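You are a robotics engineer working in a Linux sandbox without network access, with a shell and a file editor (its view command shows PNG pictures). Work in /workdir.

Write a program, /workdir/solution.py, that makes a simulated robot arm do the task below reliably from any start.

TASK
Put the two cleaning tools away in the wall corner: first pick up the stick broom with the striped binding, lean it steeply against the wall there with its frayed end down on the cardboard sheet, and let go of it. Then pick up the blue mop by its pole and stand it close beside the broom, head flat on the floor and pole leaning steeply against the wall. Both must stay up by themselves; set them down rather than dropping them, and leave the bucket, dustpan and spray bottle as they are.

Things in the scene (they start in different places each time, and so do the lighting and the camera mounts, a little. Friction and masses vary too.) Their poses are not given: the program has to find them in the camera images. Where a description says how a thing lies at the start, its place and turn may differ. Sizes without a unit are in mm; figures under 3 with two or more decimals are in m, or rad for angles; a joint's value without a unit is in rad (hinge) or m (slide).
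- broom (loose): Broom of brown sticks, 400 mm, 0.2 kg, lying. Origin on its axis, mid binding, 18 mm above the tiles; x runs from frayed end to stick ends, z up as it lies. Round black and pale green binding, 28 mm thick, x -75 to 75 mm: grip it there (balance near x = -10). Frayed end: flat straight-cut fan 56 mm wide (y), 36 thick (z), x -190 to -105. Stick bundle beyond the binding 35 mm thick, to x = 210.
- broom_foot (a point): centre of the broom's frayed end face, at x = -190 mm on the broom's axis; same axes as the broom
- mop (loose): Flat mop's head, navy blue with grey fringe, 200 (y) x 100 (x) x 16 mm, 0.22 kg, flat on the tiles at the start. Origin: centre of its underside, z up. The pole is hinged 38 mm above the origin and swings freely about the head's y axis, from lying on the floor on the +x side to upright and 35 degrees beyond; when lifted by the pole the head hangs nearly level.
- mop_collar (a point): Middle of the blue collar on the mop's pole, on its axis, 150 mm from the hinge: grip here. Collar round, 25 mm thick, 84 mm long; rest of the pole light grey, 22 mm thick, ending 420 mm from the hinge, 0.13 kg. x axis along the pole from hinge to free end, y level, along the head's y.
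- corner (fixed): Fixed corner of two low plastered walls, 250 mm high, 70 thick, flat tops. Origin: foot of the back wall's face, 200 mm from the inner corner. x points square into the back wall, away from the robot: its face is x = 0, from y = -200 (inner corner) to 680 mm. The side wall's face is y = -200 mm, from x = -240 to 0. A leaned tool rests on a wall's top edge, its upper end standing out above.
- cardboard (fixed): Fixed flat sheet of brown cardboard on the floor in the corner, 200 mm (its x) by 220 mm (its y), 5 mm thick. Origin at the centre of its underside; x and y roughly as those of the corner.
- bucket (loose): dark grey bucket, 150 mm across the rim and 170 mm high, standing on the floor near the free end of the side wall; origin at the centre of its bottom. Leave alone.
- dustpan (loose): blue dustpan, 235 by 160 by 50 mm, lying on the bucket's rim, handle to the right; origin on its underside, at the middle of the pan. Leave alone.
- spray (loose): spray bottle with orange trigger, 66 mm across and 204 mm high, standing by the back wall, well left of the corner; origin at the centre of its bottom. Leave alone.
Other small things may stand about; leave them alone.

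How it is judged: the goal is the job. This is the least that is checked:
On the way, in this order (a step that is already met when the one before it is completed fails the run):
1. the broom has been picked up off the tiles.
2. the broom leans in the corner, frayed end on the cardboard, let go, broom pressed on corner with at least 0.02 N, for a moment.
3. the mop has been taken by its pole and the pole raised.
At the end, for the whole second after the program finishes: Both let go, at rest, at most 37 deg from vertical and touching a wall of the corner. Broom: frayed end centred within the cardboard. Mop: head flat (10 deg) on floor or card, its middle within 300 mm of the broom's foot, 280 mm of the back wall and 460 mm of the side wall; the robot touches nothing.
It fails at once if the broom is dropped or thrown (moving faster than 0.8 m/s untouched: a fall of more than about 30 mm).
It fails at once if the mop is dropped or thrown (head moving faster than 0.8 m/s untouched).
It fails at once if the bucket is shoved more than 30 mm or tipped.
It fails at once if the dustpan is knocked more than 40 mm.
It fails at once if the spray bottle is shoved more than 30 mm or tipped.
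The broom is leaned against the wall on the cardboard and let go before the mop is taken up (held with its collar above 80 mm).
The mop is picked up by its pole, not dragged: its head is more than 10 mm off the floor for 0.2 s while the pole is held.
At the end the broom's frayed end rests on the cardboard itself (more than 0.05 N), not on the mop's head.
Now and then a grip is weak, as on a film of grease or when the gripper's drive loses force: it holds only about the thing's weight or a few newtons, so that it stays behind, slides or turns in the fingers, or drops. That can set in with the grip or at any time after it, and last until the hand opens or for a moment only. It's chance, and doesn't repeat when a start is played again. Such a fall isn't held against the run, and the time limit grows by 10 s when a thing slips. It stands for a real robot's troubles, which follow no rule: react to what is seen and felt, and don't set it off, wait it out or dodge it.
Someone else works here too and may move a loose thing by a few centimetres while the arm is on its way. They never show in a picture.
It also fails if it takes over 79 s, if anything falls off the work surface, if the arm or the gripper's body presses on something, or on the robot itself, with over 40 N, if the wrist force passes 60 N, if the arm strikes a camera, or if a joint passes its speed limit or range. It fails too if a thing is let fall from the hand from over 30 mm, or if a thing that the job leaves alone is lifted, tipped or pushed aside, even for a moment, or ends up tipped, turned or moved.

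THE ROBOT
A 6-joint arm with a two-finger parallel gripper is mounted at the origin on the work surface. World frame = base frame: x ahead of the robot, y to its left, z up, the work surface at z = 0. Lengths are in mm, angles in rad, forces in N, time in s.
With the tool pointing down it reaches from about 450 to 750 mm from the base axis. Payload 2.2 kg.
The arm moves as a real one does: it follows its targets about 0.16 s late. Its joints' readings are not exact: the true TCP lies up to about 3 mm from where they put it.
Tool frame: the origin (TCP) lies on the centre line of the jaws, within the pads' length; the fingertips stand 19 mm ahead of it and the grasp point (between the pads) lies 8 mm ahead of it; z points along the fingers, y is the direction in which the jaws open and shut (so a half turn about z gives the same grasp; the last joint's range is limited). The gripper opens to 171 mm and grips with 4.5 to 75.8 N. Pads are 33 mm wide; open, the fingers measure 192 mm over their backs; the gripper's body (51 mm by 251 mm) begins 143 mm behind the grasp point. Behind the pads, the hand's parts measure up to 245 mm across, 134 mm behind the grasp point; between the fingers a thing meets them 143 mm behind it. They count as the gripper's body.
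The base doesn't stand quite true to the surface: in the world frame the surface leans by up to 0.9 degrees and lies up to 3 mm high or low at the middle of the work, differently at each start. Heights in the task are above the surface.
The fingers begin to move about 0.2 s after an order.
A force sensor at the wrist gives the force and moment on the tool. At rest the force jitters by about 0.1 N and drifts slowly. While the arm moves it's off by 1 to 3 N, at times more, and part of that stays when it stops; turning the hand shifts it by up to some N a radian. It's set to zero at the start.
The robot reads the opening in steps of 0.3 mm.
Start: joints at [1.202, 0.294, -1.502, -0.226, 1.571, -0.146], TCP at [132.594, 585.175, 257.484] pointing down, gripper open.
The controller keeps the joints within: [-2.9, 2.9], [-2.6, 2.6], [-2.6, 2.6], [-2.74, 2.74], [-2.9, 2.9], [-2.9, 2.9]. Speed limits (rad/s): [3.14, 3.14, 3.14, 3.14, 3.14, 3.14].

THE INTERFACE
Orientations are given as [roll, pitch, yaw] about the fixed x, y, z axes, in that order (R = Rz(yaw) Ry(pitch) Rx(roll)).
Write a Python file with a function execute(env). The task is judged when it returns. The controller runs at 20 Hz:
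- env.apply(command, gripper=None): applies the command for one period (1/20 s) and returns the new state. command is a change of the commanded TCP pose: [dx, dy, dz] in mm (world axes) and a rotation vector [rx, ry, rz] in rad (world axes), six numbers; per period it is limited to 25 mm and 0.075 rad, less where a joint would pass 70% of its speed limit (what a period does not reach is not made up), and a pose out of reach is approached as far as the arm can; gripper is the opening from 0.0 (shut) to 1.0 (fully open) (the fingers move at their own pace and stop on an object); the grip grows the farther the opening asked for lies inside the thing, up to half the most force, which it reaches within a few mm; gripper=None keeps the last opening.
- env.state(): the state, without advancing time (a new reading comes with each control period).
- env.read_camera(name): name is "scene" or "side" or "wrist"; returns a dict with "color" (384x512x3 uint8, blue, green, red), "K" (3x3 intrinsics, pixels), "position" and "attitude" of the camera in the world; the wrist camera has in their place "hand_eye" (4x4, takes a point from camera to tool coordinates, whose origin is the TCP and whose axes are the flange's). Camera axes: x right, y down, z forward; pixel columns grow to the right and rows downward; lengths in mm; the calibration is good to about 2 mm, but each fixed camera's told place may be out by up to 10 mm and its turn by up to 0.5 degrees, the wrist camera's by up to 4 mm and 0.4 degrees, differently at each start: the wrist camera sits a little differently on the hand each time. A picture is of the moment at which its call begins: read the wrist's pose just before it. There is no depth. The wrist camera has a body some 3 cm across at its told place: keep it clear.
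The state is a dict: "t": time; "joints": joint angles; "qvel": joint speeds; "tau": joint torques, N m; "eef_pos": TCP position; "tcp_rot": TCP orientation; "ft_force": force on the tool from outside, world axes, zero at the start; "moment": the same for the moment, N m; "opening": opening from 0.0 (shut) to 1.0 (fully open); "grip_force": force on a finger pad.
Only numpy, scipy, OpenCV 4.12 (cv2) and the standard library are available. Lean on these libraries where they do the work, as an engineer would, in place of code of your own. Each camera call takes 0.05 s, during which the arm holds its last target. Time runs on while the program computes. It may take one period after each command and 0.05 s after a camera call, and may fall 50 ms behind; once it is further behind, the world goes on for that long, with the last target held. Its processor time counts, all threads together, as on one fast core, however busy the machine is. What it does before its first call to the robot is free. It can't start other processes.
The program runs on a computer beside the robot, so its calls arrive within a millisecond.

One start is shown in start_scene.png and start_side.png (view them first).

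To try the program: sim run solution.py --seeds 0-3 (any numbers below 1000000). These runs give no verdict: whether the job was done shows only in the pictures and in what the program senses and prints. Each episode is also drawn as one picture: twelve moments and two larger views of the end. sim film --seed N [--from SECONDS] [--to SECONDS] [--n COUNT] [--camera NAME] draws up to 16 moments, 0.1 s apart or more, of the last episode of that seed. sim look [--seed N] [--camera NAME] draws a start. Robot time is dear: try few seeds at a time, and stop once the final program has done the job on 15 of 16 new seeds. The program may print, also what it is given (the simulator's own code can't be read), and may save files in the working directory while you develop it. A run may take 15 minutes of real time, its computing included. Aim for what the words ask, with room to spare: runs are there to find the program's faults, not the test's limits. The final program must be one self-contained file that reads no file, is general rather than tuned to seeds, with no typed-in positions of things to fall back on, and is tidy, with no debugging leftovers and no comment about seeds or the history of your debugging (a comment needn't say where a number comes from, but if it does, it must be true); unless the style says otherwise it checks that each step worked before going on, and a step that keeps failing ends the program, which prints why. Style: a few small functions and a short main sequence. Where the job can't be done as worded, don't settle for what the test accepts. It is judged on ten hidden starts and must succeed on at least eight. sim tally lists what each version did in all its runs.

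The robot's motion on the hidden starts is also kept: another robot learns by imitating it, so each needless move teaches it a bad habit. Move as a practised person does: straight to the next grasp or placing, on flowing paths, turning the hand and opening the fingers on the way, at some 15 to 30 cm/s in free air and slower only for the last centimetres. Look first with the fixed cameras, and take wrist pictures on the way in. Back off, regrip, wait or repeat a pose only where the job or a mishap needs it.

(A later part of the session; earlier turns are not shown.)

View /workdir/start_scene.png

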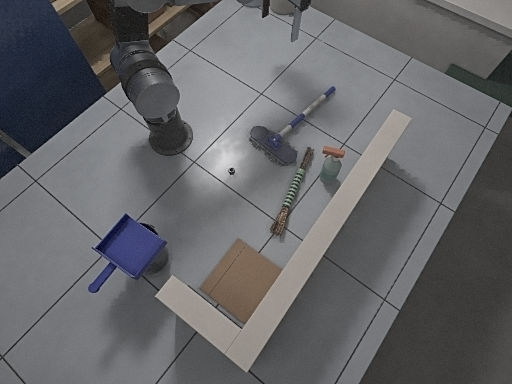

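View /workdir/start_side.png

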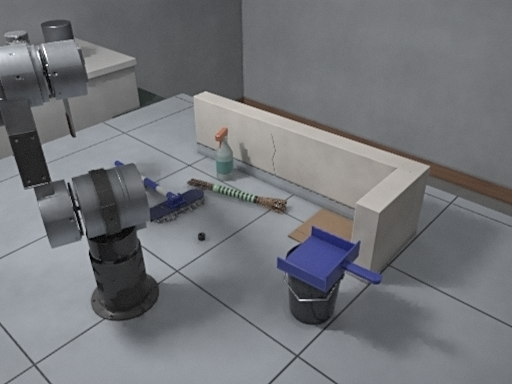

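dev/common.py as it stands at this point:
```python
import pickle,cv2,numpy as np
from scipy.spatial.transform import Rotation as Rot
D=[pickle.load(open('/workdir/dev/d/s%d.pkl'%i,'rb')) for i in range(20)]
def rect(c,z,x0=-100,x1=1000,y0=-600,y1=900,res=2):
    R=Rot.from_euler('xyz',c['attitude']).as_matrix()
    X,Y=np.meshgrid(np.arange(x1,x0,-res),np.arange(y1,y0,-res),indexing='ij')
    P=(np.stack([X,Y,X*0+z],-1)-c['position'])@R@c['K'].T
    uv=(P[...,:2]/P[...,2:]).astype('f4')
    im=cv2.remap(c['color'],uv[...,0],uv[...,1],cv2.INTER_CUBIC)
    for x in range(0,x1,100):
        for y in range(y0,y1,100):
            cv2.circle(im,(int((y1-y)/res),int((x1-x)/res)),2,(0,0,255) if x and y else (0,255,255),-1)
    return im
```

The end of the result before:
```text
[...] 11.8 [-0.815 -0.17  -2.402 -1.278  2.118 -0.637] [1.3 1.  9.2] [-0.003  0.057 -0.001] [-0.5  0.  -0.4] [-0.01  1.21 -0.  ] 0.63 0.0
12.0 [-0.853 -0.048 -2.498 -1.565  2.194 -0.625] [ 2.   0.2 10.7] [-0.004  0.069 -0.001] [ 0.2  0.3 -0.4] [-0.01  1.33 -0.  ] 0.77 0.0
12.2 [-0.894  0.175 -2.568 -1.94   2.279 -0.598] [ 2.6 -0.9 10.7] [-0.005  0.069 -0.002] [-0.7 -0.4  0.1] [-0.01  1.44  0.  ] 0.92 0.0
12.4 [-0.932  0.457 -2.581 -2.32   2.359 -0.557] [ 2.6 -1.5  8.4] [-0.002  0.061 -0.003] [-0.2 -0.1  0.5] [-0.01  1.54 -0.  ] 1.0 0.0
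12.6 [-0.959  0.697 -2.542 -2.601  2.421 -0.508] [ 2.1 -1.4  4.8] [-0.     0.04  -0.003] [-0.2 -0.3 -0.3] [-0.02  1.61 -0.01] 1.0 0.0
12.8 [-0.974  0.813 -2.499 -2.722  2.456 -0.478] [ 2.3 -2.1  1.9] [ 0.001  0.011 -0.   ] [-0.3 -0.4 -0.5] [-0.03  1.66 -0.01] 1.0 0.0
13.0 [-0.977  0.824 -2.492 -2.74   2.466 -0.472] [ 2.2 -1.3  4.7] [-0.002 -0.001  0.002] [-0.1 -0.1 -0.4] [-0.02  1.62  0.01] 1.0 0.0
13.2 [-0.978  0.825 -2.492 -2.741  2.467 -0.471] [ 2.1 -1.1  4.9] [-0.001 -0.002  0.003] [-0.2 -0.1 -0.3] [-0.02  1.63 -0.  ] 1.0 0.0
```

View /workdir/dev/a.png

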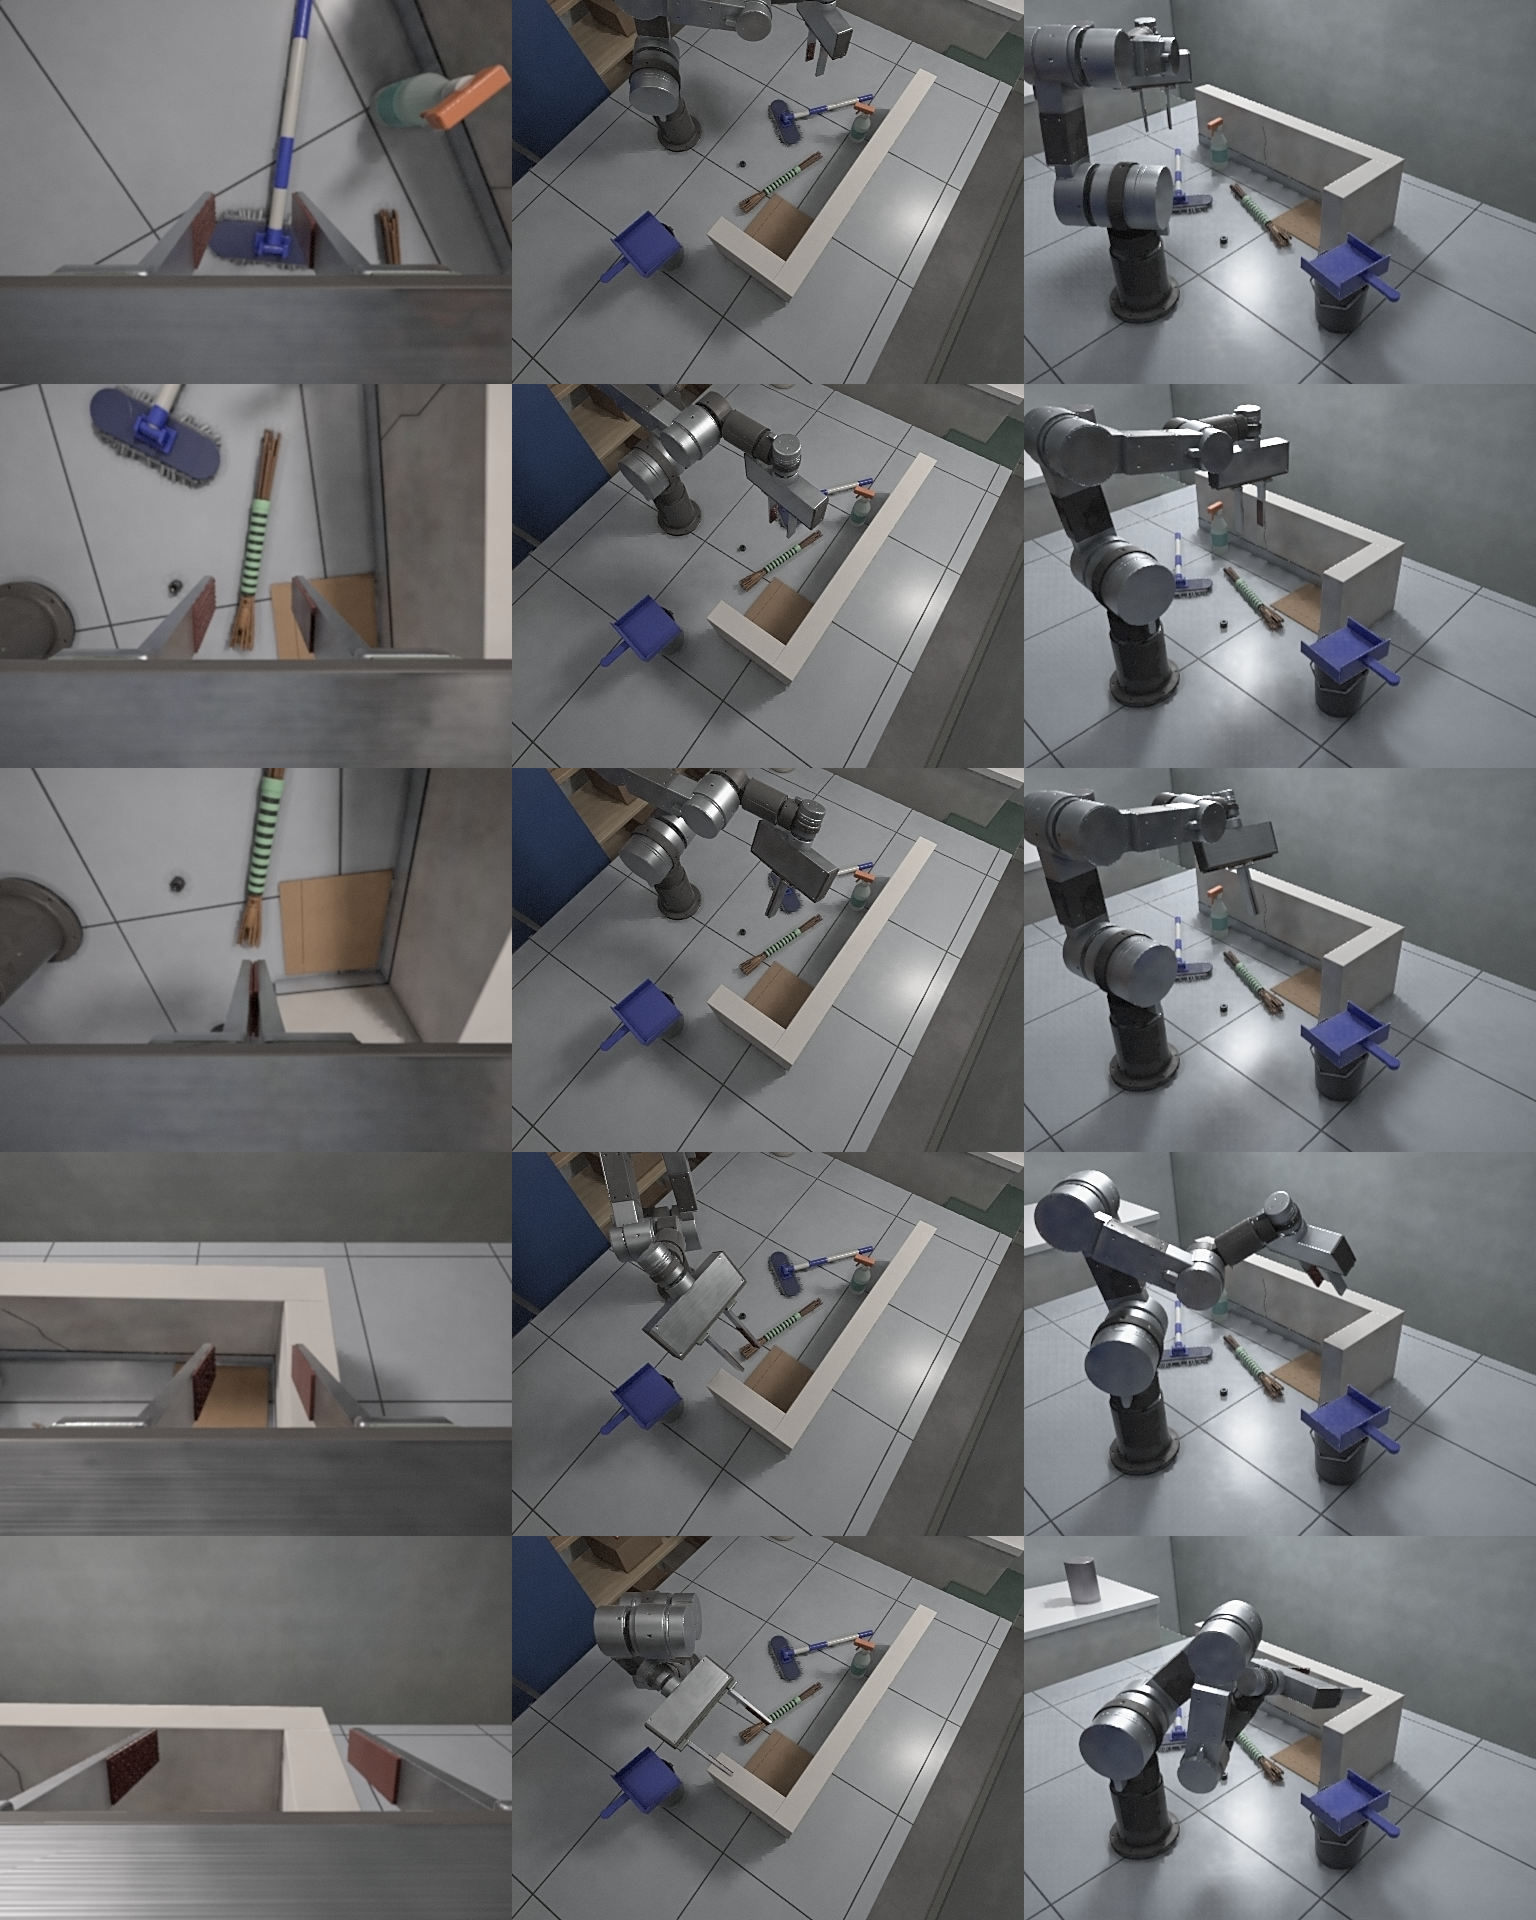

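```bash
cd /workdir/dev; cat > fit.py <<'E'
from common import *
from scipy.optimize import least_squares
np.set_printoptions(precision=3,suppress=True,linewidth=200)
log,pics=pickle.load(open('ident.pkl','rb'))
Q=np.array([l[0]['joints'] for l in log]);P=np.array([l[0]['eef_pos'] for l in log]);R=Rot.from_euler('xyz',[l[0]['tcp_rot'] for l in log])
rz=lambda a:Rot.from_euler('z',a); ry=lambda a:Rot.from_euler('y',a); rx=lambda a:Rot.from_euler('x',a)
# pitch sum phi=q2-q3+q4 is pi/2 when pointing down
phi=Q[:,1]-Q[:,2]+Q[:,3]
R1=rz(Q[:,0]);R2=R1*ry(Q[:,1]);R3=R1*ry(Q[:,1]-Q[:,2]);R4=R1*ry(phi-np.pi/2)
for s5 in(1,-1):
  R5=R4*rx(s5*(Q[:,4]-np.pi/2)); R6=R5*rx(np.pi)*rz(Q[:,5])
  print(s5,(R6*R.inv()).magnitude().max())
  if (R6*R.inv()).magnitude().max()<.05:
    M=lambda r:r.as_matrix()
    A=np.concatenate([np.tile(np.eye(3)[:,2:],(len(Q),1,1)),M(R1)[:,:,:2],M(R2)[:,:,[0,2]],M(R3)[:,:,[0,2]],M(R4)[:,:,[0,2]],M(R5)[:,:,1:]],2)
    x,*_=np.linalg.lstsq(A.reshape(-1,A.shape[2]),P.ravel(),rcond=None); print(x,np.abs(A@x-P).max())
E
python3 fit.py; python3 -c "
from common import *
log,pics=pickle.load(open('ident.pkl','rb'))
cv2.imwrite('a.png',np.vstack([np.hstack([cv2.resize(pics[i][1][n]['color'][:260,:340],None,fx=2.5,fy=2.5,interpolation=cv2.INTER_CUBIC) for n in ('scene','side')]) for i in (2,4)]))"
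```

View /workdir/dev/a.png

```text
1 8.54787249249789e-16
[ 319.22   -0.     87.45    0.    314.66   -0.    287.18  222.44    0.     -0.   -298.57] 7.958078640513122e-13
-1 1.792547222423271
```

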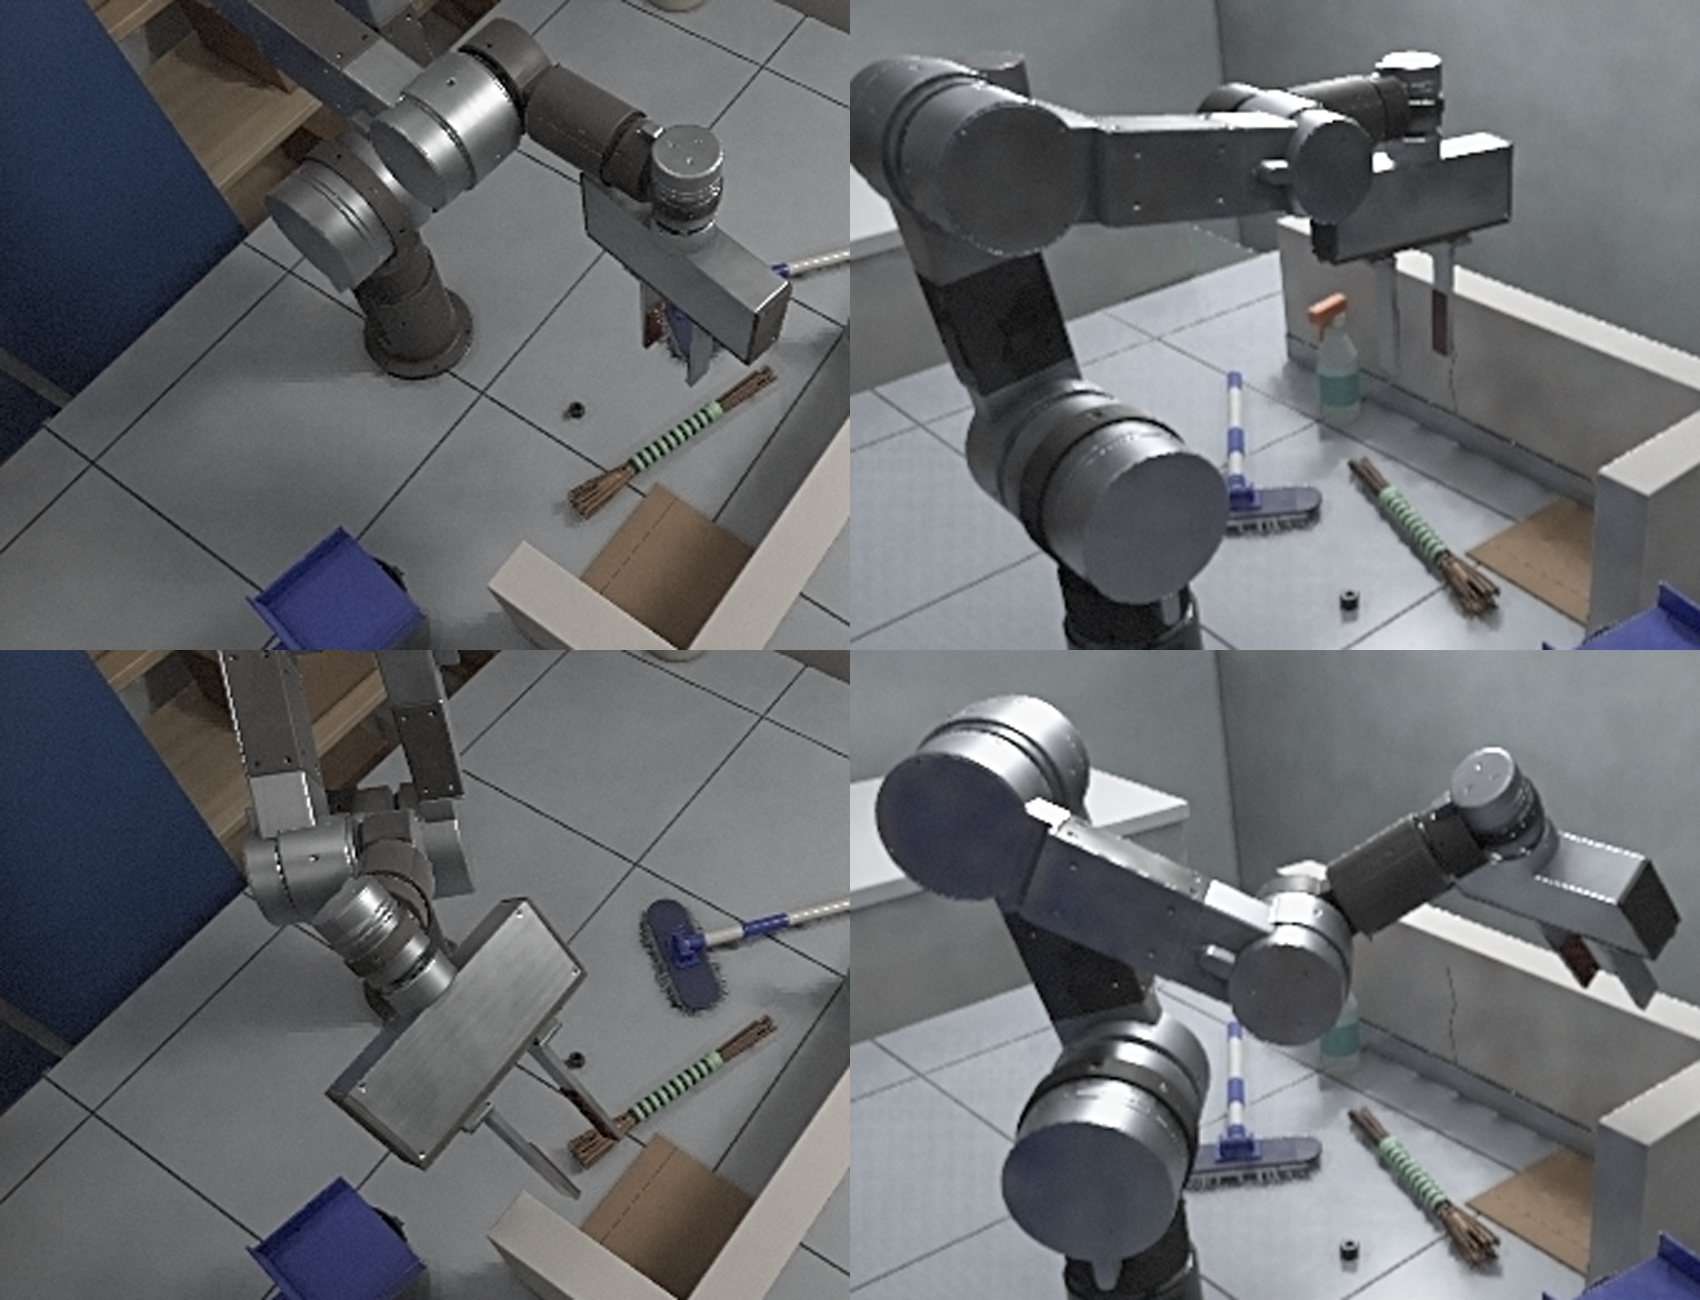

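```bash
cd /workdir/dev; cat > col.py <<'E'
from common import *
log,pics=pickle.load(open('ident.pkl','rb'))
def masks(im):
    f=cv2.GaussianBlur(im,(0,0),0.7).astype('f4'); b,g,r=cv2.split(f); s=b+g+r+30
    green=(g-np.maximum(r,b))/s; blue=(b-np.maximum(r,g))/s; warm=(r-b)/s; red=(r-g)/s
    return [im]+[cv2.applyColorMap(np.clip(x*k*255,0,255).astype('u1'),cv2.COLORMAP_JET) for x,k in((green,10),(blue,4),(warm,4))]
ims=[D[0]['scene']['color'],D[7]['scene']['color'],D[10]['side']['color'],D[7]['side']['color'],pics[2][1]['wrist']['color']]
cv2.imwrite('a.png',np.vstack([np.hstack(masks(i)) for i in ims]))
def wrect(s,c,z,cx,cy,h=260):
    T=np.eye(4);T[:3,:3]=Rot.from_euler('xyz',s['tcp_rot']).as_matrix();T[:3,3]=s['eef_pos'];T=T@c['hand_eye']
    return rect(dict(c,position=T[:3,3],attitude=Rot.from_matrix(T[:3,:3]).as_euler('xyz')),z,cx-200,cx+200,cy-300,cy+300,0.5)
cv2.imwrite('b.png',np.vstack([wrect(pics[2][0],pics[2][1]['wrist'],20,500,100),wrect(pics[1][0],pics[1][1]['wrist'],26,500,500)]))
E
python3 col.py
```

View /workdir/dev/a.png

View /workdir/dev/b.png

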